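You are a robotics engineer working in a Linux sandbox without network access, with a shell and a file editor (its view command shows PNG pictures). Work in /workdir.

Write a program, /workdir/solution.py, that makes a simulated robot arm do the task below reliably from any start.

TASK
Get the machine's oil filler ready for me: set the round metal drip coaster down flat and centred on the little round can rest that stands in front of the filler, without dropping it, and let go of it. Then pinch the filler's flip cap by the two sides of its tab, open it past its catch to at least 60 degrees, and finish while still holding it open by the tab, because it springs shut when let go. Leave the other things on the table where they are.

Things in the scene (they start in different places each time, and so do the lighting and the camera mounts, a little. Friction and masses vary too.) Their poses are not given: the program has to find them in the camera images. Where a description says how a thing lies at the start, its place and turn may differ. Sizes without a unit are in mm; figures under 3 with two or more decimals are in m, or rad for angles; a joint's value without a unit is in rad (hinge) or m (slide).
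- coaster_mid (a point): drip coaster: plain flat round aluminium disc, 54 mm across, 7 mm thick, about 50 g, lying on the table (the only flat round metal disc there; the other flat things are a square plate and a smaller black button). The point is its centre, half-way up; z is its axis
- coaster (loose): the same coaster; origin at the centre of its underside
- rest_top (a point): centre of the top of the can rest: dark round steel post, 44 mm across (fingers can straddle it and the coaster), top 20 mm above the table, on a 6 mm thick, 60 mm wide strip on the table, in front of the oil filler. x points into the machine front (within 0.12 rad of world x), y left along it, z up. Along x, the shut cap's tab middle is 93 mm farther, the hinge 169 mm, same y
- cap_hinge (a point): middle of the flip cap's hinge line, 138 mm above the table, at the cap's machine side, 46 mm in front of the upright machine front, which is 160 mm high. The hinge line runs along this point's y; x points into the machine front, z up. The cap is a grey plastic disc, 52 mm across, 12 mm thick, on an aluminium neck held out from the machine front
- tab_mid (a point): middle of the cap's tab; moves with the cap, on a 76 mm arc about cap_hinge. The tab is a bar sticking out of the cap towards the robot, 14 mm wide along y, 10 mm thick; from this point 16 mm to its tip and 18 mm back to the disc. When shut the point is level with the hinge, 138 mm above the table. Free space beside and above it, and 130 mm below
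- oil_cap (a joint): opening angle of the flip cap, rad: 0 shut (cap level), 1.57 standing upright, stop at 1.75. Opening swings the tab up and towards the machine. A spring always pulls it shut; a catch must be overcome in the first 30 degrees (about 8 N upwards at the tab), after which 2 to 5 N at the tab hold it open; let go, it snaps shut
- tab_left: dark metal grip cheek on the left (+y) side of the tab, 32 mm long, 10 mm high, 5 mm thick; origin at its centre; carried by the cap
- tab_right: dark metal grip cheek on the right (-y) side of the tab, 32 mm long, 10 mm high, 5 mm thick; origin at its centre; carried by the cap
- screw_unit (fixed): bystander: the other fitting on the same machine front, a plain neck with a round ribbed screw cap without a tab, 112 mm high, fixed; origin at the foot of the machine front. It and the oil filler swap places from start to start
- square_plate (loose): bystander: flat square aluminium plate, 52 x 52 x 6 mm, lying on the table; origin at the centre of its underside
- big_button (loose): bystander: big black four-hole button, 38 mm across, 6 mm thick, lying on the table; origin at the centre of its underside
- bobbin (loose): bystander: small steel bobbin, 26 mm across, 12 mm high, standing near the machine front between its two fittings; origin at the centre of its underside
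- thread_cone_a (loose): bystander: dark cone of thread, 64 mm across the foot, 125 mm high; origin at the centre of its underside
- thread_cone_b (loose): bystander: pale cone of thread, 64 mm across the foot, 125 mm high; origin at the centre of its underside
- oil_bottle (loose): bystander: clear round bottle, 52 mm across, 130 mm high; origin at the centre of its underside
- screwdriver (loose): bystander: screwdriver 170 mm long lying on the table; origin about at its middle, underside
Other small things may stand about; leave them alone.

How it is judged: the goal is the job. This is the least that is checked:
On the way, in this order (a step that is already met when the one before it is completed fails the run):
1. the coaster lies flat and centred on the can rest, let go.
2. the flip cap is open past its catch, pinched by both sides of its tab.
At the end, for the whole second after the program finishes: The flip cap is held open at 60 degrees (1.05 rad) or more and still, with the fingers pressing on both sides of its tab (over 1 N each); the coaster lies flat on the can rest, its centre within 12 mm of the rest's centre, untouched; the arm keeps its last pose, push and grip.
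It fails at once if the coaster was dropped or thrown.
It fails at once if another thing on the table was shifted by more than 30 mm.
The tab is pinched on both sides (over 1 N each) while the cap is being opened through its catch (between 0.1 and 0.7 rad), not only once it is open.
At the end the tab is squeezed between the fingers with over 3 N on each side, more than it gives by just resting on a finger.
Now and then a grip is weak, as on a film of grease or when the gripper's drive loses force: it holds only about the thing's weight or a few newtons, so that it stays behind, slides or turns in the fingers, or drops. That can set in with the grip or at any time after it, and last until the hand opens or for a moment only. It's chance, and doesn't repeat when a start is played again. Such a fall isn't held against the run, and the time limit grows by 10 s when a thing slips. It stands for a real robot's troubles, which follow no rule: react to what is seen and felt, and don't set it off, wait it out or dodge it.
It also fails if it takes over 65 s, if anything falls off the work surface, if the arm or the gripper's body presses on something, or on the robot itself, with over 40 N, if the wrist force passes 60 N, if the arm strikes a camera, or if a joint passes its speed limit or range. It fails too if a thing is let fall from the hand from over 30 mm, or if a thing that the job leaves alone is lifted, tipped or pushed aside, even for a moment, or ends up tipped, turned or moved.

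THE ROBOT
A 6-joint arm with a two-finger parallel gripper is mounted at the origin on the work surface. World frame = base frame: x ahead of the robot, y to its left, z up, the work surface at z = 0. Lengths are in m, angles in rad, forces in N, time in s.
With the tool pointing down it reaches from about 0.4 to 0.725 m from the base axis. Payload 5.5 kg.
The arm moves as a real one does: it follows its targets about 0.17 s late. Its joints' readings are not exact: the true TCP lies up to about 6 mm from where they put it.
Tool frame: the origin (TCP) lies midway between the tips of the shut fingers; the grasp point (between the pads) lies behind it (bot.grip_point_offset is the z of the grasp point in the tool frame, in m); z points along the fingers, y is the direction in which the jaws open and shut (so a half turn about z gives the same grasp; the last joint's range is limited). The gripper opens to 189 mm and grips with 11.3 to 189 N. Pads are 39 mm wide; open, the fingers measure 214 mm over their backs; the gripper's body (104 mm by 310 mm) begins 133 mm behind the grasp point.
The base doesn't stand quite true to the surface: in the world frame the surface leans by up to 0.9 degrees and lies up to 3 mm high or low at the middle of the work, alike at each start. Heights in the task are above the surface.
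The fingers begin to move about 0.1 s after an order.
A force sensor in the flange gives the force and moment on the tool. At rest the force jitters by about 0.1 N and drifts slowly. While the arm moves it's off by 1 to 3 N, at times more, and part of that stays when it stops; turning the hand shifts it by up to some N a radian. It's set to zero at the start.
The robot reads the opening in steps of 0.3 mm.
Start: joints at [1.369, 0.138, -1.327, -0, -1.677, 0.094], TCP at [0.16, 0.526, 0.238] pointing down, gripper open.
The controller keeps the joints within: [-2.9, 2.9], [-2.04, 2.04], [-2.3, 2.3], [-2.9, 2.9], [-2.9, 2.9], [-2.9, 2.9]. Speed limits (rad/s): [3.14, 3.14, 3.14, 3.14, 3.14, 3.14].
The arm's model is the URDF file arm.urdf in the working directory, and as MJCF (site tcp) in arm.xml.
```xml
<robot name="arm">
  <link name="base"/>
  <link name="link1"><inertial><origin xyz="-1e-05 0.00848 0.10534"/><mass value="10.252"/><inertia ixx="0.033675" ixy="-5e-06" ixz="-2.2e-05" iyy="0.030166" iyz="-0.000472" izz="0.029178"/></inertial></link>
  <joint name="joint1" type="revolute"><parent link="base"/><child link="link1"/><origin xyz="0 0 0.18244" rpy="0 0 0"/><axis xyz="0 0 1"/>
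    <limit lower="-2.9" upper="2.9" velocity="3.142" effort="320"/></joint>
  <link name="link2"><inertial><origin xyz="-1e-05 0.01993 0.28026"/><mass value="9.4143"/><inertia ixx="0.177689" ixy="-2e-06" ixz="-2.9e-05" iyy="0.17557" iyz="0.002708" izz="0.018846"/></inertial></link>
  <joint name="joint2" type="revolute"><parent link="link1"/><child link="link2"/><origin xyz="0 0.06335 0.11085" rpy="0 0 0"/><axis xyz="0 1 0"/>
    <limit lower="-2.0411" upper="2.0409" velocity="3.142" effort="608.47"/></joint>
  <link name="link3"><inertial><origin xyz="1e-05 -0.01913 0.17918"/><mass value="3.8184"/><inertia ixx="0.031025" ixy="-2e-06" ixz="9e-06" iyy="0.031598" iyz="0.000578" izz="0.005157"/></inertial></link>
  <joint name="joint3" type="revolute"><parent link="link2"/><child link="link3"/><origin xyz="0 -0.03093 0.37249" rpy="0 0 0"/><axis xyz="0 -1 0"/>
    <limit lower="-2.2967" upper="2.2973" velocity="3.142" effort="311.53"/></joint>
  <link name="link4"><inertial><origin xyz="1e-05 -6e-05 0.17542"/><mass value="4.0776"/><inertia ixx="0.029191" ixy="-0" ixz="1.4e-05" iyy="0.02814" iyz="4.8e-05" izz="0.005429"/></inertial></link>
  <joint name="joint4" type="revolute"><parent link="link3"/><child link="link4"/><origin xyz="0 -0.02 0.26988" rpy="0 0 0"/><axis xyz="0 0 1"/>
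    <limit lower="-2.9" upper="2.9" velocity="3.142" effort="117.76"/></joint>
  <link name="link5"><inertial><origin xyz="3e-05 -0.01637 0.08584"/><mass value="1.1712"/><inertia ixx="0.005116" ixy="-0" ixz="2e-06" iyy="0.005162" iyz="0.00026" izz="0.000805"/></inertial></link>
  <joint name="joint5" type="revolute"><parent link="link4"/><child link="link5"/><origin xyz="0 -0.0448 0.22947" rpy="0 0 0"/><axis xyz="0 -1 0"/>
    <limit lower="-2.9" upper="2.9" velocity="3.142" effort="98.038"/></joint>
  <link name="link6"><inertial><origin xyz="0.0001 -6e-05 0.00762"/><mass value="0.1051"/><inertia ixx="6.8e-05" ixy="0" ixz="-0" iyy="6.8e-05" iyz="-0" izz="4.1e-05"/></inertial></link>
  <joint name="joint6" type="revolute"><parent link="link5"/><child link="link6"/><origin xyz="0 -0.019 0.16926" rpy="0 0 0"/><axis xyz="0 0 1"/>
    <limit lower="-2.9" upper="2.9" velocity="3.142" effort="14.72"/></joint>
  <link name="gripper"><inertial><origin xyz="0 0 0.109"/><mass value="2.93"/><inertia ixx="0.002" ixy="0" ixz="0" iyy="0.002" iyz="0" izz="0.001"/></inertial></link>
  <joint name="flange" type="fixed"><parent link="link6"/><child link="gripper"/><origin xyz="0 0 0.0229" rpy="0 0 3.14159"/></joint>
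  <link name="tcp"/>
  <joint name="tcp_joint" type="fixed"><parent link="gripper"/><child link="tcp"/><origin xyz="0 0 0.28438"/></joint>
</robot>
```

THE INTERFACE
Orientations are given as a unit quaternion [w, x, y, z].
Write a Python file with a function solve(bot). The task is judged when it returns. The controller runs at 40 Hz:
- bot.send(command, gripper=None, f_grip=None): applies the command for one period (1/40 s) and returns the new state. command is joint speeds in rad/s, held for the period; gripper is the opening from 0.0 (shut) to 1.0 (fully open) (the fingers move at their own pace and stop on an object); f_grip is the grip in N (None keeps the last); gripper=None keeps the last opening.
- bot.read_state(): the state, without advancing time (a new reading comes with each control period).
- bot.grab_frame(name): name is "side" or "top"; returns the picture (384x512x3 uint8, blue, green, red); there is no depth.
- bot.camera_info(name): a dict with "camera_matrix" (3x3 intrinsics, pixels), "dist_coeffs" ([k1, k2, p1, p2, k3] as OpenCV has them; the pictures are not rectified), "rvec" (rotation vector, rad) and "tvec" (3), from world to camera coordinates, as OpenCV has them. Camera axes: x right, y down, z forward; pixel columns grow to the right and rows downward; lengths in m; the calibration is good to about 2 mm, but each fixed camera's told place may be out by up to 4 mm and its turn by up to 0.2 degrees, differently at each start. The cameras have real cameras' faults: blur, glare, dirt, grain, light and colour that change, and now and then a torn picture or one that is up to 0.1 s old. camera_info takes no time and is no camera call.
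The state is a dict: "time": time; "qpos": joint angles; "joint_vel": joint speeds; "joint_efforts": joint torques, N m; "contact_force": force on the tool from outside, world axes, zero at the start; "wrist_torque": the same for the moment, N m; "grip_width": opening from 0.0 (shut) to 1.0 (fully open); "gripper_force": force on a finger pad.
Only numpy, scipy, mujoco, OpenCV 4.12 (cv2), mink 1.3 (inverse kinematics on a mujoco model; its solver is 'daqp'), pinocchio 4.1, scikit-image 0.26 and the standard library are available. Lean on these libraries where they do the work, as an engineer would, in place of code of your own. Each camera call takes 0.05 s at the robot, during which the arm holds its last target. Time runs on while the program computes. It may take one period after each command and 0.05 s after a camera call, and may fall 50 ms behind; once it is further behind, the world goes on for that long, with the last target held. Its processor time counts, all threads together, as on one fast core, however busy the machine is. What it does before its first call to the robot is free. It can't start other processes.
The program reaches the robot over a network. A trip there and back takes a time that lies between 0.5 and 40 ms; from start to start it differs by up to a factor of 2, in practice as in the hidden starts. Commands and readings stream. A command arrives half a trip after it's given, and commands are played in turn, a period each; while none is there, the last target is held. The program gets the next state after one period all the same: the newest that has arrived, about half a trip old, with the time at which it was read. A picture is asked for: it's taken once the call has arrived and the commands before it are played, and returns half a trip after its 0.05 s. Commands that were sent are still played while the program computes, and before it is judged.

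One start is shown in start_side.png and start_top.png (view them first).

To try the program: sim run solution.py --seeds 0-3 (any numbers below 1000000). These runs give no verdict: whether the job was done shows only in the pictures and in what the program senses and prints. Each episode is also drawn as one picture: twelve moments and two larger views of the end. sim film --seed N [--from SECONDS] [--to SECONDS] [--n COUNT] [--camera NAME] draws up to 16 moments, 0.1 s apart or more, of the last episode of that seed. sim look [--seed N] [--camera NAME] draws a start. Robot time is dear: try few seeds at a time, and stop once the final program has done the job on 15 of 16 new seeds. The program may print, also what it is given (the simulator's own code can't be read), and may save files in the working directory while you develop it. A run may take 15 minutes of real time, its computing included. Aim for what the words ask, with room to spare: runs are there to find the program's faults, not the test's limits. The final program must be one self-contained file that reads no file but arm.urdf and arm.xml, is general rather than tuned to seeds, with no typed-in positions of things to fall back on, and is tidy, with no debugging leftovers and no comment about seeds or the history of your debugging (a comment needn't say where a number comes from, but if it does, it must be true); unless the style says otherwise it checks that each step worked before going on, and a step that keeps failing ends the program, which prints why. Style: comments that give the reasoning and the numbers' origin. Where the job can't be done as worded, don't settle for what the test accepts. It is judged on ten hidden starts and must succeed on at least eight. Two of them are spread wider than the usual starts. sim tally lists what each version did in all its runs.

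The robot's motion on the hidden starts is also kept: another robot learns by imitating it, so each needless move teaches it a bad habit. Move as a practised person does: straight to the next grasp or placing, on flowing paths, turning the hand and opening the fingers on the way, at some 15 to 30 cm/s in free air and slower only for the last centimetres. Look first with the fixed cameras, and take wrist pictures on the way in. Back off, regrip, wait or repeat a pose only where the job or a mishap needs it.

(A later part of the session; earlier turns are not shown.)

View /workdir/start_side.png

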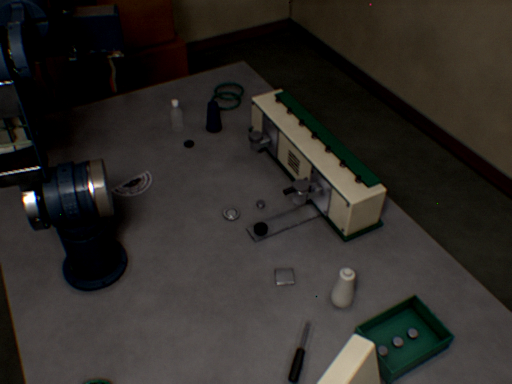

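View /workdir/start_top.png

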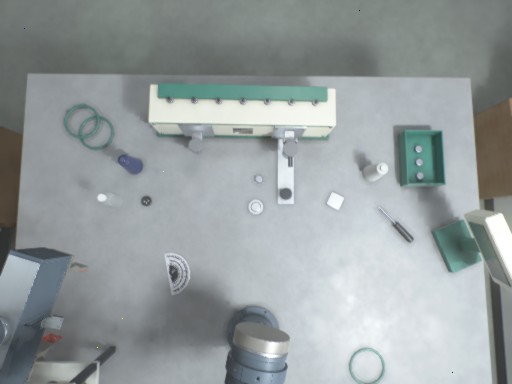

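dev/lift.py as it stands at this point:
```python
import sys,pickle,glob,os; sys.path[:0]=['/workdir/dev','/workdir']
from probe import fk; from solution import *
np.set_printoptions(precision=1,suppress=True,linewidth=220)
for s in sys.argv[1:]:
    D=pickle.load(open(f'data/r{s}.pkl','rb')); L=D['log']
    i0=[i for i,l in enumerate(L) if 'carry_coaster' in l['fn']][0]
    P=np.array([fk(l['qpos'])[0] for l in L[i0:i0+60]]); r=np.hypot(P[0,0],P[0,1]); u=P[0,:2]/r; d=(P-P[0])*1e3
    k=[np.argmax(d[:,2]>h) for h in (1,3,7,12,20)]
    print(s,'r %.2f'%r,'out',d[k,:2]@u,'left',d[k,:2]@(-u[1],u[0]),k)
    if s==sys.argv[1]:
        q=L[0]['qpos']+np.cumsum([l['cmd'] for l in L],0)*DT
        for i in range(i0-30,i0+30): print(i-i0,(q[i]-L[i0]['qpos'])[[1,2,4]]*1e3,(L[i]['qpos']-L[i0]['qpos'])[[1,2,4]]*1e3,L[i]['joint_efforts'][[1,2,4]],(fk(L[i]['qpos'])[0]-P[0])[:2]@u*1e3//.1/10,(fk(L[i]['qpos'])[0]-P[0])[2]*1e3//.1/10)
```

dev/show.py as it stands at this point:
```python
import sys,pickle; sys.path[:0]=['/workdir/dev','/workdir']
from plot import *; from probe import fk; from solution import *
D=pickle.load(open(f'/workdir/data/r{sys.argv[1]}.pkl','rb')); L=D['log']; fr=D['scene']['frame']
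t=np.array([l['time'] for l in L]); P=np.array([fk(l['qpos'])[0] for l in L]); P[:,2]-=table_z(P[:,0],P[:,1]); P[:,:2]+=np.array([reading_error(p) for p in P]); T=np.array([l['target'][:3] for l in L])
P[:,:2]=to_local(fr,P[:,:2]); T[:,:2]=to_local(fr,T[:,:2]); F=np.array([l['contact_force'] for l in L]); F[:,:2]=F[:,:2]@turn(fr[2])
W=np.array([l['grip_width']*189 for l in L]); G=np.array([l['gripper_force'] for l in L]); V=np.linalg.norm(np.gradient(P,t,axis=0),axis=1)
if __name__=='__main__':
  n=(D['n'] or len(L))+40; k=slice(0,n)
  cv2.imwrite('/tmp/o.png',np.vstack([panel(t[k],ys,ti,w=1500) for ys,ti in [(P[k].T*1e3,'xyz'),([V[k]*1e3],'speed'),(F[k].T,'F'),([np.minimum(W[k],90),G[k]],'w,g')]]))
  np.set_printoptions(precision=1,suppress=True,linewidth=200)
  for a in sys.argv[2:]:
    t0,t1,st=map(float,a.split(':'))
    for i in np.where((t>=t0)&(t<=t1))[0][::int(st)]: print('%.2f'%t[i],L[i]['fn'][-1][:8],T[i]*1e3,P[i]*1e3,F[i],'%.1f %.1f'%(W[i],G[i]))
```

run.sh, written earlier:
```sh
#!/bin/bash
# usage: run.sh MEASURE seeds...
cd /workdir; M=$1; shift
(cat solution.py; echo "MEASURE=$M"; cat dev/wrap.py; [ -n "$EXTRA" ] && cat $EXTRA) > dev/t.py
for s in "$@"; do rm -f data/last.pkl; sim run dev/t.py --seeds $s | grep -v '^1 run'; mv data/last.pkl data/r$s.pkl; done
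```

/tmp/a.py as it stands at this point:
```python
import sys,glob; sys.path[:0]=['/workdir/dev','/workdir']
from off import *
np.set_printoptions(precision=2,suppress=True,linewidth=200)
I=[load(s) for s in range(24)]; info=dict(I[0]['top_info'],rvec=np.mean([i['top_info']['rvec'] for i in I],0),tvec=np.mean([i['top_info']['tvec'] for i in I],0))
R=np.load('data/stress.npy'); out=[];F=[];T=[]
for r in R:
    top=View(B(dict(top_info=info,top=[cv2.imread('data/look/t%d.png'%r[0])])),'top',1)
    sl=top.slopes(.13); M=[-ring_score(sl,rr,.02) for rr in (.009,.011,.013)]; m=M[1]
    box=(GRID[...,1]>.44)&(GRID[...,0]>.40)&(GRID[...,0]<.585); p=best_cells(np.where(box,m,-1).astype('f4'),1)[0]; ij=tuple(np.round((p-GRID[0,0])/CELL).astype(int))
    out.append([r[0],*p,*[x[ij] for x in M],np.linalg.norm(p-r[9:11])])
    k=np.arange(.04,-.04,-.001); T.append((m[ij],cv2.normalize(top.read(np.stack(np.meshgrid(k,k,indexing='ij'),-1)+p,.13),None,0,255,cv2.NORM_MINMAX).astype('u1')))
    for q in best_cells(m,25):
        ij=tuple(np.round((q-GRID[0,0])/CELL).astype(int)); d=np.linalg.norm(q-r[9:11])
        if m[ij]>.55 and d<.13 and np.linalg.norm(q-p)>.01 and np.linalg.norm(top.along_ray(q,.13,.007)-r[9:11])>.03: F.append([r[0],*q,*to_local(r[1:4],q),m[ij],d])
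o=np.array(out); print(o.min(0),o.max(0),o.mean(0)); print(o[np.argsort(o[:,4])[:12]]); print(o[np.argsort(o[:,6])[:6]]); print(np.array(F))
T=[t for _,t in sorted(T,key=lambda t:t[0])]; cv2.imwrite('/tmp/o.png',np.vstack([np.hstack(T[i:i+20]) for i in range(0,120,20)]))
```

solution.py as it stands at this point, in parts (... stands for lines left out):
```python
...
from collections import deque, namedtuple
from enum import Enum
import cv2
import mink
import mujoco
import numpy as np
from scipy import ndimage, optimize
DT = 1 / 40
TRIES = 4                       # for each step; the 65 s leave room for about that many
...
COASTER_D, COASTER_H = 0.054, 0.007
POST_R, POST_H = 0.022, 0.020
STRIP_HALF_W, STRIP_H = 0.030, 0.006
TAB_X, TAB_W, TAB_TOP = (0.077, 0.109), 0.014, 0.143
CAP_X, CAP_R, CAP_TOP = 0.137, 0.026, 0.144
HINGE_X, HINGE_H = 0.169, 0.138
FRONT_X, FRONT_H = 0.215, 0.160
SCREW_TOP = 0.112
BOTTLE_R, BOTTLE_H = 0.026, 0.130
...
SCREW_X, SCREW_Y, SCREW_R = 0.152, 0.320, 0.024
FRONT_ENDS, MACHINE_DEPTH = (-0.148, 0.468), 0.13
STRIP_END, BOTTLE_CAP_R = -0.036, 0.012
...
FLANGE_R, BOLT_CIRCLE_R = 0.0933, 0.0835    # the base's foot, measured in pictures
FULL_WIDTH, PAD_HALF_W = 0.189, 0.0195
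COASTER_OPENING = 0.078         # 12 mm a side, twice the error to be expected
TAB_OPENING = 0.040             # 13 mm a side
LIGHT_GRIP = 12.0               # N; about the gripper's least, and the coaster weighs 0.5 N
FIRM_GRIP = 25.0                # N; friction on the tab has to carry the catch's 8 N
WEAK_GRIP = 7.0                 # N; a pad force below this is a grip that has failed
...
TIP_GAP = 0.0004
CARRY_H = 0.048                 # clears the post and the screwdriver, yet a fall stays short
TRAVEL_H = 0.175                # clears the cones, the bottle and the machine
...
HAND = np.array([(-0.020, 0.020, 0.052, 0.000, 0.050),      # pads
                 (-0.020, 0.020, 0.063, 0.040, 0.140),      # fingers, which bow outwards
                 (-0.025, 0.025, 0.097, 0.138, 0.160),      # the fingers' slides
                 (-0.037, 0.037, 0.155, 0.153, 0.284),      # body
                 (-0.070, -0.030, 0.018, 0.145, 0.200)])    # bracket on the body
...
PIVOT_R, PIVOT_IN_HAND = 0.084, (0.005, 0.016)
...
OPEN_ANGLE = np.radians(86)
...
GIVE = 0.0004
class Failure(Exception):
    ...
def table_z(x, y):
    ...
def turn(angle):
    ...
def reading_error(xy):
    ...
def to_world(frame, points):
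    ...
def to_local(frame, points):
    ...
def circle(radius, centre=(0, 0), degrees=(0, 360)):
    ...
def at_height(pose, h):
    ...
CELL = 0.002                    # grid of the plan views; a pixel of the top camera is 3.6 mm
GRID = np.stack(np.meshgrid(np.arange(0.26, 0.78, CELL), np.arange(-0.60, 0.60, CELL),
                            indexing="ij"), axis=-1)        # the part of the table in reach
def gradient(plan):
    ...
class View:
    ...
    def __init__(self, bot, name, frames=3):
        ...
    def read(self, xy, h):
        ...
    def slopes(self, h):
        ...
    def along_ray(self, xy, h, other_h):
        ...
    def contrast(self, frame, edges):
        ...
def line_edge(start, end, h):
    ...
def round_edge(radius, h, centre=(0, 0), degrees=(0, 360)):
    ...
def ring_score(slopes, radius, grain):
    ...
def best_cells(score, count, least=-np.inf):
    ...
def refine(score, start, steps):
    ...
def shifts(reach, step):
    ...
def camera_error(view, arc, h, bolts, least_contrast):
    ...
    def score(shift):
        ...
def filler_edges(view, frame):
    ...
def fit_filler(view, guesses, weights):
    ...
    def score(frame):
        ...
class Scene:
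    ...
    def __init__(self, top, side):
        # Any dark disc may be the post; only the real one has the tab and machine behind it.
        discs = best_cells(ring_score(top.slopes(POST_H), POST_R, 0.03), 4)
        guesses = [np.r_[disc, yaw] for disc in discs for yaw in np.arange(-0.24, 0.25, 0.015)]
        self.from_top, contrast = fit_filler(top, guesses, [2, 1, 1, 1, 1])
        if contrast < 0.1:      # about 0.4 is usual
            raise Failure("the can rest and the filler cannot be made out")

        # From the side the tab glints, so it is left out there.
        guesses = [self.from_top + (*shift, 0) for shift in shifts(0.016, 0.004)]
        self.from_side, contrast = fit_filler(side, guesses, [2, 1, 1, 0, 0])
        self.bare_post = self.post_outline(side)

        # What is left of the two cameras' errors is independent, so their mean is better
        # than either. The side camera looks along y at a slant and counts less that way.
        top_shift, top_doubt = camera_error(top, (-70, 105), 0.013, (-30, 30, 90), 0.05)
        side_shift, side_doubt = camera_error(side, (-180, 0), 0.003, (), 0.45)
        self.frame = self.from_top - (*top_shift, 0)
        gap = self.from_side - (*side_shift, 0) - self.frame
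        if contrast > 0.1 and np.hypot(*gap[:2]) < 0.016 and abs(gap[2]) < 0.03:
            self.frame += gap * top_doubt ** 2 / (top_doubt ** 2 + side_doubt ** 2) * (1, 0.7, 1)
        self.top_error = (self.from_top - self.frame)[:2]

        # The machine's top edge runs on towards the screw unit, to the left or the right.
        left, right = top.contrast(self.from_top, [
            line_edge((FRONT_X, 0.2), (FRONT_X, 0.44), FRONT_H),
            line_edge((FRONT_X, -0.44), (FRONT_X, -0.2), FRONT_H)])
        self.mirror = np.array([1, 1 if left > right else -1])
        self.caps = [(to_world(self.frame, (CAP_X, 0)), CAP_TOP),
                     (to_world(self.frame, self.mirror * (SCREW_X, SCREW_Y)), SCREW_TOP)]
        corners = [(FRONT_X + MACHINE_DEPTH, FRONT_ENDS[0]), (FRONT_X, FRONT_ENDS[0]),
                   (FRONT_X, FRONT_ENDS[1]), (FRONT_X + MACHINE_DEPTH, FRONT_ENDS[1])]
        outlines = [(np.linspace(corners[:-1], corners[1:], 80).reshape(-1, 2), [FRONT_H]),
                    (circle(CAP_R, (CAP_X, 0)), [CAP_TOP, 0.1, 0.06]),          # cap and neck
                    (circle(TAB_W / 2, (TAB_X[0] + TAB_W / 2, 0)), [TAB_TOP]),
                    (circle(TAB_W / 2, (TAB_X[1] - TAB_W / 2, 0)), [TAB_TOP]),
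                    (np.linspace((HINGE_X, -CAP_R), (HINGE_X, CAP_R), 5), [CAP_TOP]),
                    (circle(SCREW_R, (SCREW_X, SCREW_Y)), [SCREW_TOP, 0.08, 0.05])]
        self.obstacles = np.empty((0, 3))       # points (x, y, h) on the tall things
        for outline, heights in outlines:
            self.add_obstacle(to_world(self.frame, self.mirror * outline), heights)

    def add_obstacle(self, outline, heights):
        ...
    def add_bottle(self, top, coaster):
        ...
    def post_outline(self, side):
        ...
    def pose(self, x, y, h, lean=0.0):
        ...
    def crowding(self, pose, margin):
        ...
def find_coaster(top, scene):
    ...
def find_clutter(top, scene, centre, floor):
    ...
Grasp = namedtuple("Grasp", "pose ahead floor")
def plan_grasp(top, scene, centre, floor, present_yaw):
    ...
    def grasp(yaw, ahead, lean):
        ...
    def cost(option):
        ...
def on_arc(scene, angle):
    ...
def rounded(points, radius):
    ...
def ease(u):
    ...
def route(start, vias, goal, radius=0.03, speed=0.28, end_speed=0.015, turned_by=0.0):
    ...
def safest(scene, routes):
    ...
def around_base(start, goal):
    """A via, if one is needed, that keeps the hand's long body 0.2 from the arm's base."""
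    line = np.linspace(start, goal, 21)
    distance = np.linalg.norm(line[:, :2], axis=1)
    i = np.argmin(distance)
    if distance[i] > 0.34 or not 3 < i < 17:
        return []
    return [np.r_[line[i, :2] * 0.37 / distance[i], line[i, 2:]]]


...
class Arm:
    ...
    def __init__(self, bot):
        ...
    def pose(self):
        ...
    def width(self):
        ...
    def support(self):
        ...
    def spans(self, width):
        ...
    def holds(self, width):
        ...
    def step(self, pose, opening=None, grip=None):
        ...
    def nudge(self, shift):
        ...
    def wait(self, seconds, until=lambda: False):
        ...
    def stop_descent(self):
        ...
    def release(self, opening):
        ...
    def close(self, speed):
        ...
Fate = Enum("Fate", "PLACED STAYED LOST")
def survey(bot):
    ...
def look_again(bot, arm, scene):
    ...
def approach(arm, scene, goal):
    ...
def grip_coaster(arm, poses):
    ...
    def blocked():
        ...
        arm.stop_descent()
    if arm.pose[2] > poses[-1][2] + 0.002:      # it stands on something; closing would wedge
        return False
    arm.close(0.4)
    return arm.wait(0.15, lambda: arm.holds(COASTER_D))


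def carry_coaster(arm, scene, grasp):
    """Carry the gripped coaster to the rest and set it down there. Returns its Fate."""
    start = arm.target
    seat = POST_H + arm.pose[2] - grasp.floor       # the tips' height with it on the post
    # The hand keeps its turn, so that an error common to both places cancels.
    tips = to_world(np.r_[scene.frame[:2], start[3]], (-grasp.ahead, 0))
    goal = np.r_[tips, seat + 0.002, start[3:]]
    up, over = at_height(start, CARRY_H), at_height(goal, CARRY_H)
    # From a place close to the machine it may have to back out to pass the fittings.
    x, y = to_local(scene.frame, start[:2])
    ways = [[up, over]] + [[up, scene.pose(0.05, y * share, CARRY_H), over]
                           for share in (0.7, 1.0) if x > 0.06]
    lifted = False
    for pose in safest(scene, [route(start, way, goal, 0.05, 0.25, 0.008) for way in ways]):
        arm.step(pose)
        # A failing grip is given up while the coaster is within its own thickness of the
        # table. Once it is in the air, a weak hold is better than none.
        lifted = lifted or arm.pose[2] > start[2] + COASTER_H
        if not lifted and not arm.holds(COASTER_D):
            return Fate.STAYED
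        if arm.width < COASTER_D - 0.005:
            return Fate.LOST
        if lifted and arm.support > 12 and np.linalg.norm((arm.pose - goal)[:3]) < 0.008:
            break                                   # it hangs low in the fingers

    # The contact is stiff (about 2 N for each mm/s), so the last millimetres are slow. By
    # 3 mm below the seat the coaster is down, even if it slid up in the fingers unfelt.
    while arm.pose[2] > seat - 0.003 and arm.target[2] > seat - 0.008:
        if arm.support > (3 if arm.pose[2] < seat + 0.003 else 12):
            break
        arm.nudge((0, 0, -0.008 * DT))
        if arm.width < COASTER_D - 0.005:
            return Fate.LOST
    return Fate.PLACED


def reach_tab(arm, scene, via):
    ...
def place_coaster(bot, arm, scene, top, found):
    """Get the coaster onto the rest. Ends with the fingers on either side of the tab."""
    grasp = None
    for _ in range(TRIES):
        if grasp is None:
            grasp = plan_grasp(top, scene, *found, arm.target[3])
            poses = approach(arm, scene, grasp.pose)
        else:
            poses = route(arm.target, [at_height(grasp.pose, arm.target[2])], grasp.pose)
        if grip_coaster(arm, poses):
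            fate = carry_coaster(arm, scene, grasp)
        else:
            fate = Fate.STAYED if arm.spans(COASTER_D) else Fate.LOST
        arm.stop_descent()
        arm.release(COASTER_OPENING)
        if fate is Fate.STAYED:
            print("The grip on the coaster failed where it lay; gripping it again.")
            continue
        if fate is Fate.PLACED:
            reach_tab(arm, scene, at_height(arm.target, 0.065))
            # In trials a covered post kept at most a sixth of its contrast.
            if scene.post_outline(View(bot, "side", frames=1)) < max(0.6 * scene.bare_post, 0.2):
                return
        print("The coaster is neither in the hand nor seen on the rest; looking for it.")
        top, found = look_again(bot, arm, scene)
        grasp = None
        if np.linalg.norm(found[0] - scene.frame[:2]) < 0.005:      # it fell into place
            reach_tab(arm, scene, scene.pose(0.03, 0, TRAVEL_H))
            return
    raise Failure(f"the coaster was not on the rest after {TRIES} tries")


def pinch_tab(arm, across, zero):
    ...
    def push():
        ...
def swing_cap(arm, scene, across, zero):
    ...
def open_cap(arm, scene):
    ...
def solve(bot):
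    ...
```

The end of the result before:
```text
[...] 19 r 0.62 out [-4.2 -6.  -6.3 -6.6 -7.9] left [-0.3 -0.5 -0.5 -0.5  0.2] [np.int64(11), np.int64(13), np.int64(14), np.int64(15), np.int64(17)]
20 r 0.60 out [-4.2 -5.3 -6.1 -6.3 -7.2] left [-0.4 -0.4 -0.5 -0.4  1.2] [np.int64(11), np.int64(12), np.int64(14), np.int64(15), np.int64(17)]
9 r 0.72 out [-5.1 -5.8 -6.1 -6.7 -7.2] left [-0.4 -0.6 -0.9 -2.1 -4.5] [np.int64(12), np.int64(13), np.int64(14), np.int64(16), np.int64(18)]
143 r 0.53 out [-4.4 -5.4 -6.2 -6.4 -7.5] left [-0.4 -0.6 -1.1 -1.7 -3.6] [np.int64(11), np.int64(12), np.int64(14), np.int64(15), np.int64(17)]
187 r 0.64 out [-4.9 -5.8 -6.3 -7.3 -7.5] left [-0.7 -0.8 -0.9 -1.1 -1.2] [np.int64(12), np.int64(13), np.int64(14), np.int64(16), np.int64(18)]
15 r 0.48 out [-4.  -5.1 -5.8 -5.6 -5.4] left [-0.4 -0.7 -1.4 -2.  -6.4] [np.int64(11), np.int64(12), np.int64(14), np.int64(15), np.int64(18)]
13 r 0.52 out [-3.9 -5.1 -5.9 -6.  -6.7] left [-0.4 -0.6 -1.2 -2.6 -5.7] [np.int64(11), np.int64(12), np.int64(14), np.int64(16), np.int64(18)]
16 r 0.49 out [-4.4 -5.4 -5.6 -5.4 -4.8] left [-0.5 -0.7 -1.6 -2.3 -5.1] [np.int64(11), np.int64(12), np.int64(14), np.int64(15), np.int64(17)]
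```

```bash
cd /workdir && cat solution.py > dev/probe4.py && cat >> dev/probe4.py <<'E'

def solve(bot):
    np.set_printoptions(precision=1,suppress=True,linewidth=200)
    arm=Arm(bot); base=np.array([.30,.52,.20,.5,0]); u=base[:2]/np.linalg.norm(base[:2])
    for p in route(arm.target,[],at_height(base,.245)): arm.step(p)
    def ramp(h,n,out=0): return [base+np.r_[u*out*k/n,h*k/n,0,0] for k in range(1,n+1)]
    V={'ramp4/16':ramp(.004,16),'ramp3/16':ramp(.003,16),'step2.5/16':ramp(.0025,2)+ramp(.0025,1)*14,'ramp4/16 out1.5':ramp(.004,16,.0015),'ramp4/12 out1.5':ramp(.004,12,.0015),'step3/12 out1':ramp(.003,2,.001)+ramp(.003,1,.001)*10,'ramp4/16 out2.5':ramp(.004,16,.0025)}
    for name,pre in V.items():
        for p in route(arm.target,[],base): arm.step(p)
        arm.wait(.45); p0=arm.pose; P=[]
        for p in [*pre,*route(pre[-1],[],at_height(pre[-1],.245),end_speed=.1)]: arm.step(p); P.append(arm.pose-p0)
        P=np.array(P)*1e3; k=[np.argmax(P[:,2]>h) for h in (1,3,7,12,20)]
        print(name,'out',P[k,:2]@u,np.array(k),'min h %.2f'%P[:,2].min())
E
sim run dev/probe4.py --seeds 199
```

```text
seed 199: ran (16.65 s)
  peaks (forces smoothed over 0.04 s; joint_speed as a share of its limit): {'wrist_N': 3.7, 'joint_speed': 0.44}
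  printed:
    ramp4/16 out [-1.8 -1.5 -1.  -0.7 -0.3] [21 23 26 28 31] min h -0.03
    ramp3/16 out [-2.  -1.8 -1.2 -1.  -0.5] [22 24 27 28 31] min h -0.02
    step2.5/16 out [-1.4 -1.  -0.8 -0.6 -0.2] [21 24 26 28 31] min h -0.02
    ramp4/16 out1.5 out [-0.5  0.4  0.9  1.1  1.2] [16 20 25 28 31] min h -0.02
    ramp4/12 out1.5 out [-0.4  0.2  0.7  0.9  1.1] [14 17 21 24 27] min h -0.01
    step3/12 out1 out [-0.6  0.3  0.6  0.6  0.8] [12 17 22 24 27] min h -0.02
    ramp4/16 out2.5 out [0.2 1.4 2.  2.1 2.3] [15 20 25 28 31] min h -0.02
seed 199 drawn, picture: /workdir/pics/film_65_199.png
1 run
```

```bash
cd /workdir && python - <<'E'
s=open('solution.py').read()
s=s.replace('''    start = arm.target
    seat = POST_H + arm.pose[2] - grasp.floor       # the tips' height with it on the post
''','''    seat = POST_H + arm.pose[2] - grasp.floor       # the tips' height with it on the post
    # On reversing, the joints break free of their friction one after another, so that a brisk
    # lift drags the coaster 6 mm towards the base, into whatever lies there. Taking 0.3 s
    # for the first 4 mm, slanting outwards, kept that to 1 mm in trials.
    outward = arm.target[:2] / np.linalg.norm(arm.target[:2])
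    start = arm.target + np.r_[0.0015 * outward, 0.004, 0, 0]
    lift_off = np.linspace(arm.target, start, round(0.3 / DT) + 1)[1:]
''')
s=s.replace('''    lifted = False
    for pose in safest(scene, [route(start, way, goal, 0.05, 0.25, 0.008) for way in ways]):
''','''    poses = safest(scene, [route(start, way, goal, 0.05, 0.25, 0.008) for way in ways])
    lifted = False
    for pose in [*lift_off, *poses]:
''')
s=s.replace("lifted = lifted or arm.pose[2] > start[2] + COASTER_H","lifted = lifted or arm.pose[2] > grasp.pose[2] + COASTER_H")
open('solution.py','w').write(s)
E
cat > /tmp/weak.py <<'E'
_send=_Spy.send
def _faulty(s,c,g=None,f=None):
    fr=sys._getframe(1); names=[]
    while fr: names.append(fr.f_code.co_name); fr=fr.f_back
    st=s.__dict__.setdefault('inj',dict(n=0))
    r=_send(s,c,g,f)
    if 'carry_coaster' in names:
        st['n']+=1
        if st['n'] in (2,21): r=dict(r,gripper_force=2.)
    return r
_Spy.send=_faulty
E
dev/run.sh 1 181; sim tally | tail -2; EXTRA=/tmp/weak.py dev/run.sh 1 118; python dev/sum.py 181 118; python dev/lift.py 118 181 | grep ' r '; sim tally | tail -3; python dev/show.py 118
```

View /tmp/o.png

```text
seed 181: ran (19.48 s, 0.12 s of it while the program computed)
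  peaks (forces smoothed over 0.04 s; joint_speed as a share of its limit): {'wrist_N': 13.48, 'joint_speed': 0.47}
  printed:
    The coaster is on the rest and the cap is held open.
seed 181 drawn, picture: /workdir/pics/film_66_181.png
version 18, dev/t.py: 1 runs, on seeds 181; peak wrist force 14 N, highest fall 0 mm, largest shift of a thing to be left alone 0 mm
The program as it stands hasn't run.
seed 118: ran (19.41 s, 0.19 s of it while the program computed)
  peaks (forces smoothed over 0.04 s; joint_speed as a share of its limit): {'wrist_N': 13.0, 'joint_speed': 0.5}
  printed:
    The grip on the coaster failed where it lay; gripping it again.
    The grip on the coaster failed where it lay; gripping it again.
    The coaster is on the rest and the cap is held open.
seed 118 drawn, picture: /workdir/pics/film_67_118.png
 181 T 14.9 {'grip_': 5, 'carry': 8, 'reach': 4, 'pinch': 4, 'swing': 15} pinch 21 y -0.5 Fy 1 end [158.4  -0.3 206. ] F [-7.4  6.8 -8.9] w 14.0 g 25 coaster [0.4 2.3] toperr [-1.9  1.5]
 118 T 14.1 {'grip_': 3, 'carry': 7, 'reach': 4, 'pinch': 12, 'swing': 14} pinch 21 y 0.2 Fy 8 end [156.5   1.1 205.3] F [-6.7  3.9 -6.8] w 14.0 g 25 coaster [-1.2 -1. ] toperr [-2.2  2.2]
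118 r 0.58 out [-2.1 -1.8 -0.8  0.   0. ] left [-0.4 -0.4 -0.4  0.   0. ] [np.int64(45), np.int64(48), np.int64(53), np.int64(0), np.int64(0)]
181 r 0.65 out [-2.7 -2.9 -3.  -3.1 -4.1] left [-0.2 -0.2 -0.2 -0.2  0.5] [np.int64(20), np.int64(22), np.int64(24), np.int64(26), np.int64(28)]
version 18, dev/t.py: 1 runs, on seeds 181; peak wrist force 14 N, highest fall 0 mm, largest shift of a thing to be left alone 0 mm
version 19, dev/t.py: 1 runs, on seeds 118; peak wrist force 13 N, highest fall 1 mm, largest shift of a thing to be left alone 0 mm
The program as it stands hasn't run.
```

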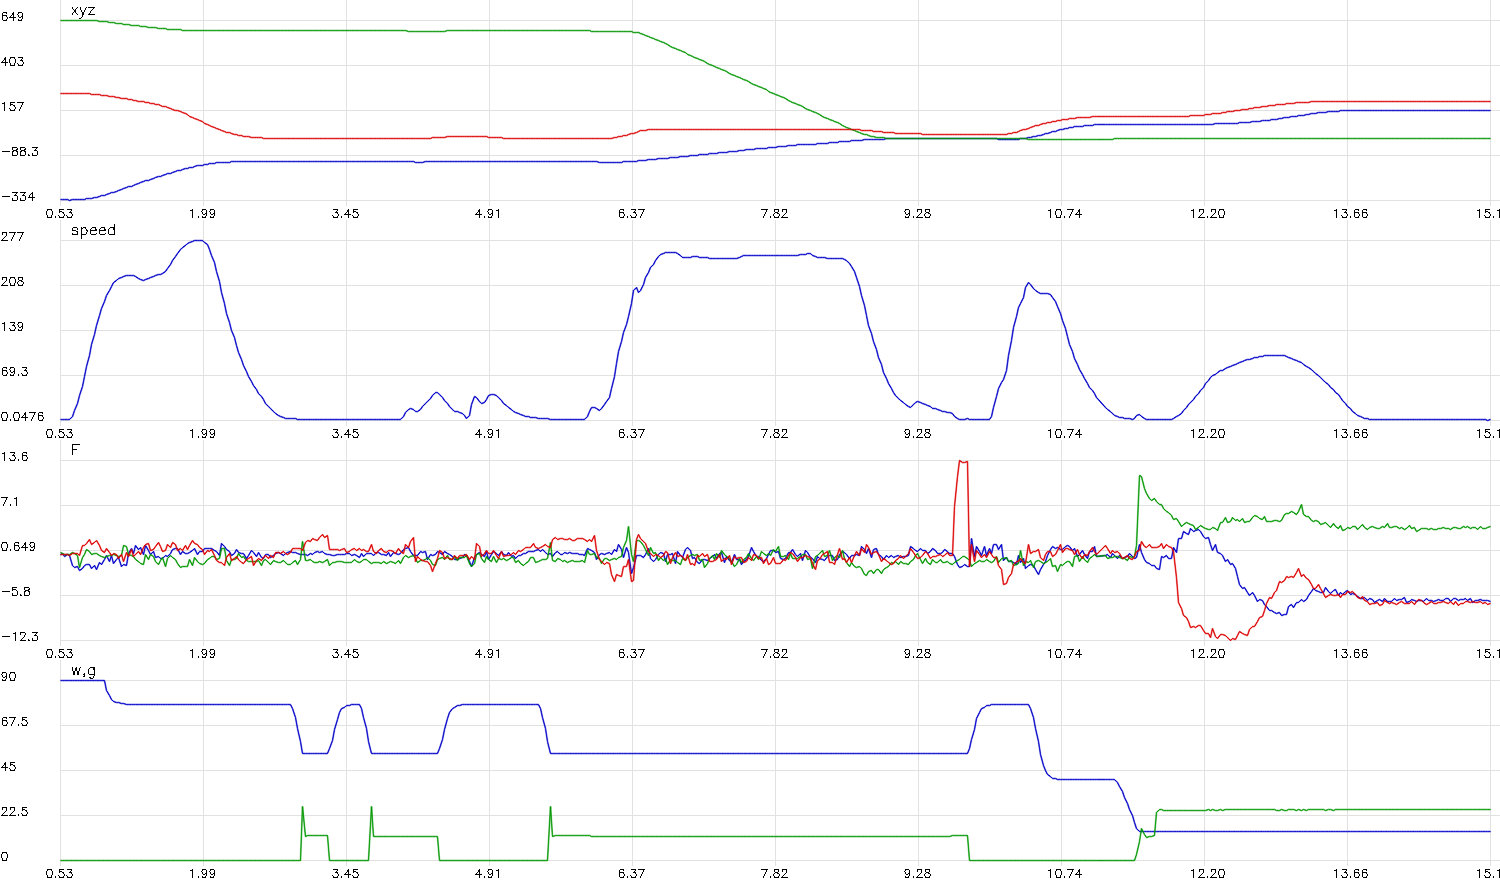

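```bash
cd /workdir && python dev/lift.py 181 | sed -n '28,62p'
```

```text
-4 [ 0.6 -0.5  0.1] [-0. -0. -0.] [-50.1  19.7   3.7] -0.1 0.0
-3 [ 0.6 -0.5  0.1] [ 0. -0. -0.] [-49.6  19.6   3.8] -0.1 -0.1
-2 [ 0.6 -0.5  0.1] [ 0. -0.  0.] [-49.5  19.5   3.8] -0.1 -0.1
-1 [ 0.6 -0.5  0.1] [-0. -0. -0.] [-49.4  19.4   3.8] -0.1 -0.1
0 [ 0.7  0.3 -0.7] [0. 0. 0.] [-49.3  19.4   3.8] 0.0 0.0
1 [ 0.7  1.1 -1.4] [ 0. -0.  0.] [-49.2  19.6   3.8] -0.1 -0.1
2 [ 0.8  1.9 -2.1] [ 0. -0. -0.] [-49.   20.8   3.5] -0.1 -0.1
3 [ 0.9  2.7 -2.8] [0. 0. 0.] [-48.8  22.7   3.1] -0.1 -0.1
4 [ 0.9  3.4 -3.5] [ 0. -0.  0.] [-48.5  25.2   2.5] -0.1 -0.1
5 [ 1.   4.2 -4.3] [0. 0. 0.] [-48.1  28.2   1.8] 0.0 -0.1
6 [ 1.  5. -5.] [0.1 0.  0. ] [-47.7  31.5   0.9] -0.1 -0.1
7 [ 1.1  5.8 -5.7] [0.1 0.  0. ] [-47.2  35.3  -0.2] -0.1 -0.1
8 [ 1.2  6.6 -6.4] [0.1 0.  0. ] [-46.8  39.4  -1.3] -0.1 -0.1
9 [ 1.2  7.4 -7.2] [0.1 0.  0. ] [-46.3  43.9  -2.6] -0.1 -0.1
10 [ 1.3  8.1 -7.9] [0.1 0.  0. ] [-45.9  47.2  -3.5] -0.1 -0.1
11 [ 1.3  8.9 -8.6] [0.1 0.  0. ] [-45.4  50.6  -4.5] -0.1 -0.1
12 [ 1.   9.4 -9.4] [ 0.2  0.  -0.1] [-45.1  54.   -4.9] -0.1 -0.1
13 [  0.6   9.9 -10.4] [ 0.2  0.  -0.4] [-45.   57.4  -4.9] -0.3 -0.1
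14 [ -0.1  10.8 -11.9] [ 0.2  0.  -1. ] [-45.6  60.3  -4.8] -0.5 -0.1
15 [ -1.  12. -14.] [ 0.2  0.  -1.7] [-47.8  63.2  -4.7] -0.9 -0.2
16 [ -2.2  13.5 -16.7] [ 0.2  0.  -2.6] [-51.4  65.   -4.7] -1.3 -0.2
17 [ -3.6  15.5 -20.2] [ 0.2  0.3 -3.7] [-56.8  66.6  -4.4] -1.7 -0.1
18 [ -5.4  18.  -24.3] [ 0.2  0.7 -5.2] [-64.3  70.   -4.3] -2.2 0.1
19 [ -7.5  20.6 -29.2] [ 0.2  1.6 -7.2] [-74.5  70.3  -4.2] -2.5 0.6
20 [-10.3  23.2 -34.5] [ 0.2  3.1 -9.7] [-87.6  70.   -4.2] -2.8 1.3
21 [-13.9  25.3 -40.2] [  0.2   5.1 -12.5] [-104.5   69.4   -4.4] -2.9 2.3
22 [-18.6  26.6 -46.2] [  0.1   7.4 -15.8] [-113.2   71.    -4.7] -3.0 3.5
23 [-24.6  26.4 -52. ] [ -0.8   9.8 -19.6] [-114.6   71.5   -4.6] -3.0 5.2
24 [-32.   24.3 -57.4] [ -2.5  12.3 -23.8] [-114.9   70.7   -4.6] -3.0 7.5
25 [-41.   19.8 -61.8] [ -5.1  14.7 -28.5] [-115.    69.2   -4.7] -3.0 10.3
26 [-51.2  12.7 -65. ] [ -8.6  16.8 -33.4] [-115.    67.3   -4.7] -3.1 13.6
27 [-62.5   3.2 -66.8] [-13.1  18.1 -38.4] [-115.    65.2   -4.6] -3.5 17.1
28 [-74.5  -8.2 -67.3] [-18.7  18.3 -43.4] [-114.7   59.2   -4.4] -4.1 20.9
29 [-86.7 -21.1 -66.6] [-25.3  18.3 -48.4] [-121.1   35.9   -3.2] -4.7 25.1
```

```bash
cd /workdir && python - <<'E'
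import numpy as np
s=open('solution.py').read()
s=s.replace("for the first 4 mm, slanting outwards, kept that to 1 mm in trials.","for the first 4 mm, slanting outwards, halved that in trials.")
s=s.replace("keeps the hand's long body 0.2 from the arm's base.","keeps the hand's long body some 0.2 from the base's axis.")
open('solution.py','w').write(s)
print(np.percentile(np.load('data/stress.npy')[:,5],[0,25,50,75]))
E
awk 'length>100' solution.py; python -m pyflakes solution.py 2>&1 | head; sed -n '/^def find_clutter/,/^def on_arc/p;/^def carry_coaster/,/^def reach_tab/p' solution.py
```

```text
[0.13644887 0.3107494  0.3503588  0.38664893]
def find_clutter(top, scene, centre, floor):
    """Places (x, y) around the coaster, and how surely (0 to 1) something else lies there."""
    h, seen = floor + COASTER_H, centre + scene.top_error
    distance = np.linalg.norm(GRID - seen, axis=-1)
    # The screwdriver may lie all but against the coaster, within the blur of its rim. The
    # rim looks the same all round, so taking away the usual brightness at each radius
    # leaves only the other things.
    radii = np.arange(0, 0.040, 0.001)
    usual = np.median(top.read(np.array([circle(r, seen) for r in radii]), h), axis=1)
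    others = top.read(GRID, h) - np.interp(distance, radii, usual)
    strength = np.hypot(*gradient(others))
    strength = np.clip((strength - 3 * np.median(strength) - 0.015) / 0.02, 0, 1)
    # Farther out, any edge well above the grain counts. Next to the rim, where shadows and
    # glints abound, only something narrow and bright that leads outwards does: the shaft.
    outside, beside = distance > radii[-1], distance > COASTER_D / 2 + 0.003
    shaft = ndimage.binary_dilation(ndimage.white_tophat(others, 7) > 0.08, iterations=2)
    strength *= ndimage.binary_propagation(outside, mask=shaft & beside & (strength > 0))

    near = beside & (distance < 0.09) & (floor < POST_H)
    places, strength = GRID[near] - scene.top_error, strength[near]
    if floor < STRIP_H:         # the strip is in the way too, and may be as grey as the table
        x, y = to_local(scene.frame, places).T
        strength[(np.abs(y) < STRIP_HALF_W) & (x > STRIP_END)] = 1
    return places, strength


# ======================================= Planning =======================================

# pose: the hand's; ahead: how far the coaster's centre is in front of the tips' middle;
# floor: the height of the coaster's underside.
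Grasp = namedtuple("Grasp", "pose ahead floor")


def plan_grasp(top, scene, centre, floor, present_yaw):
    """The plainest grasp of the coaster that keeps the hand clear of its neighbours."""
    things, strength = find_clutter(top, scene, centre, floor)

    def grasp(yaw, ahead, lean):
        h = floor + TIP_GAP + PAD_HALF_W * np.sin(lean)
        return Grasp(np.r_[to_world(np.r_[centre, yaw], (-ahead, 0)), h, yaw, lean], ahead, floor)

    def cost(option):
        pose = option.pose
        over = np.abs(to_local(pose[[0, 1, 3]], things)) - HAND[0, 1:3]
        gaps = np.linalg.norm(np.maximum(over, 0), axis=1)
        # A risk of contact outweighs everything; the rest ranks the safe grasps.
        return (30 * scene.crowding(pose, 0.012)
                + 0.2 * strength @ np.maximum(1 - gaps / 0.018, 0) ** 2
                + 0.3 * abs(pose[3] - present_yaw) + 0.7 * abs(pose[3] - scene.frame[2])
                + 100 * abs(option.ahead) + 30 * pose[4])

    # Half a turn holds every grasp, and this half keeps the last joint within its range.
    # Next to something the hand can stand off, gripping with one end of the pads. Close to
    # the machine it can also lean by 3 degrees, which lifts the place of contact by 1.6 mm.
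    stances = (0, 0), (0.010, 0), (-0.010, 0), (0.012, np.radians(3))
    return min((grasp(yaw, *stance) for yaw in np.radians(np.arange(-80, 101, 4))
                for stance in stances), key=cost)


def on_arc(scene, angle):
def carry_coaster(arm, scene, grasp):
    """Carry the gripped coaster to the rest and set it down there. Returns its Fate."""
    seat = POST_H + arm.pose[2] - grasp.floor       # the tips' height with it on the post
    # On reversing, the joints break free of their friction one after another, so that a brisk
    # lift drags the coaster 6 mm towards the base, into whatever lies there. Taking 0.3 s
    # for the first 4 mm, slanting outwards, halved that in trials.
    outward = arm.target[:2] / np.linalg.norm(arm.target[:2])
    start = arm.target + np.r_[0.0015 * outward, 0.004, 0, 0]
    lift_off = np.linspace(arm.target, start, round(0.3 / DT) + 1)[1:]
    # The hand keeps its turn, so that an error common to both places cancels.
    tips = to_world(np.r_[scene.frame[:2], start[3]], (-grasp.ahead, 0))
    goal = np.r_[tips, seat + 0.002, start[3:]]
    up, over = at_height(start, CARRY_H), at_height(goal, CARRY_H)
    # From a place close to the machine it may have to back out to pass the fittings.
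    x, y = to_local(scene.frame, start[:2])
    ways = [[up, over]] + [[up, scene.pose(0.05, y * share, CARRY_H), over]
                           for share in (0.7, 1.0) if x > 0.06]
    poses = safest(scene, [route(start, way, goal, 0.05, 0.25, 0.008) for way in ways])
    lifted = False
    for pose in [*lift_off, *poses]:
        arm.step(pose)
        # A failing grip is given up while the coaster is within its own thickness of the
        # table. Once it is in the air, a weak hold is better than none.
        lifted = lifted or arm.pose[2] > grasp.pose[2] + COASTER_H
        if not lifted and not arm.holds(COASTER_D):
            return Fate.STAYED
        if arm.width < COASTER_D - 0.005:
            return Fate.LOST
        if lifted and arm.support > 12 and np.linalg.norm((arm.pose - goal)[:3]) < 0.008:
            break                                   # it hangs low in the fingers

    # The contact is stiff (about 2 N for each mm/s), so the last millimetres are slow. By
    # 3 mm below the seat the coaster is down, even if it slid up in the fingers unfelt.
    while arm.pose[2] > seat - 0.003 and arm.target[2] > seat - 0.008:
        if arm.support > (3 if arm.pose[2] < seat + 0.003 else 12):
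            break
        arm.nudge((0, 0, -0.008 * DT))
        if arm.width < COASTER_D - 0.005:
            return Fate.LOST
    return Fate.PLACED


def reach_tab(arm, scene, via):
```

```bash
cd /workdir && sed -i 's/# about 0.4 is usual/# about 0.35 is usual/' solution.py && sim run solution.py --seeds 1000-1003; sim tally | tail -2
```

```text
seed 1000: ran (13.15 s, 0.17 s of it while the program computed)
  peaks (forces smoothed over 0.04 s; joint_speed as a share of its limit): {'wrist_N': 12.18, 'joint_speed': 0.61}
  printed:
    The coaster is on the rest and the cap is held open.
seed 1001: ran (2.58 s)
  peaks (forces smoothed over 0.04 s; joint_speed as a share of its limit): {'wrist_N': 0.07, 'joint_speed': 0.0}
  printed:
    Stopped: the can rest and the filler cannot be made out.
seed 1002: ran (14.94 s, 0.17 s of it while the program computed)
  peaks (forces smoothed over 0.04 s; joint_speed as a share of its limit): {'wrist_N': 12.34, 'joint_speed': 0.25}
  printed:
    The coaster is on the rest and the cap is held open.
seed 1003: ran (14.5 s, 0.25 s of it while the program computed)
  peaks (forces smoothed over 0.04 s; joint_speed as a share of its limit): {'wrist_N': 14.28, 'joint_speed': 0.25}
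  printed:
    The coaster is on the rest and the cap is held open.
seed 1000 drawn, picture: /workdir/pics/film_71_1000.png
seed 1002 drawn, picture: /workdir/pics/film_71_1002.png
seed 1003 drawn, picture: /workdir/pics/film_71_1003.png
4 run
version 19, dev/t.py: 1 runs, on seeds 118; peak wrist force 13 N, highest fall 1 mm, largest shift of a thing to be left alone 0 mm
version 20, solution.py as it stands: 4 runs, on seeds 1000-1003; peak wrist force 14 N, highest fall 0 mm, largest shift of a thing to be left alone 0 mm
```

```bash
cd /workdir && cat dev/cap.py; rm -f data/last.pkl; dev/run.sh 0 1001; python - <<'E'
import pickle,cv2,numpy as np
D=pickle.load(open('/workdir/data/r1001.pkl','rb'))
d=dict(top_info=D['info']['top'],side_info=D['info']['side'],top=[f for c,k,f in D['pics'] if c=='top'],side=[f for c,k,f in D['pics'] if c=='side'])
pickle.dump(d,open('/workdir/data/s1001.pkl','wb'))
cv2.imwrite('/tmp/p.png',cv2.resize(np.hstack([d['top'][0],d['side'][0]]),None,fx=1.9,fy=1.9,interpolation=cv2.INTER_CUBIC))
E
```

View /tmp/p.png

```text
import numpy as np, pickle, os, time
def solve(bot):
    d={}
    for n in ['top','side']:
        d[n+'_info']=bot.camera_info(n)
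        d[n]=[bot.grab_frame(n) for _ in range(4)]
    d['state']=bot.read_state()
    k=len([f for f in os.listdir('/workdir/data') if f.startswith('cap')])
    fn='/workdir/data/cap_%d.pkl'%int(abs(d['top_info']['tvec'][0])*1e7)
    pickle.dump(d,open(fn,'wb'))
    print(fn)
seed 1001: stopped at 1.27 s: the program stopped with an error, or used up its computing time (1.27 s)
  peaks (forces smoothed over 0.04 s; joint_speed as a share of its limit): {'wrist_N': 0.07, 'joint_speed': 0.0}
  printed:
    Traceback (most recent call last):
      File "/workdir/dev/t.py", line 847, in solve
        arm.wait(1.0); spy.grab_frame('side'); spy.grab_frame('side'); spy.grab_frame('top'); save()
        ^^^^^^^^
    AttributeError: 'NoneType' object has no attribute 'wait'
    Stopped: the can rest and the filler cannot be made out.
```

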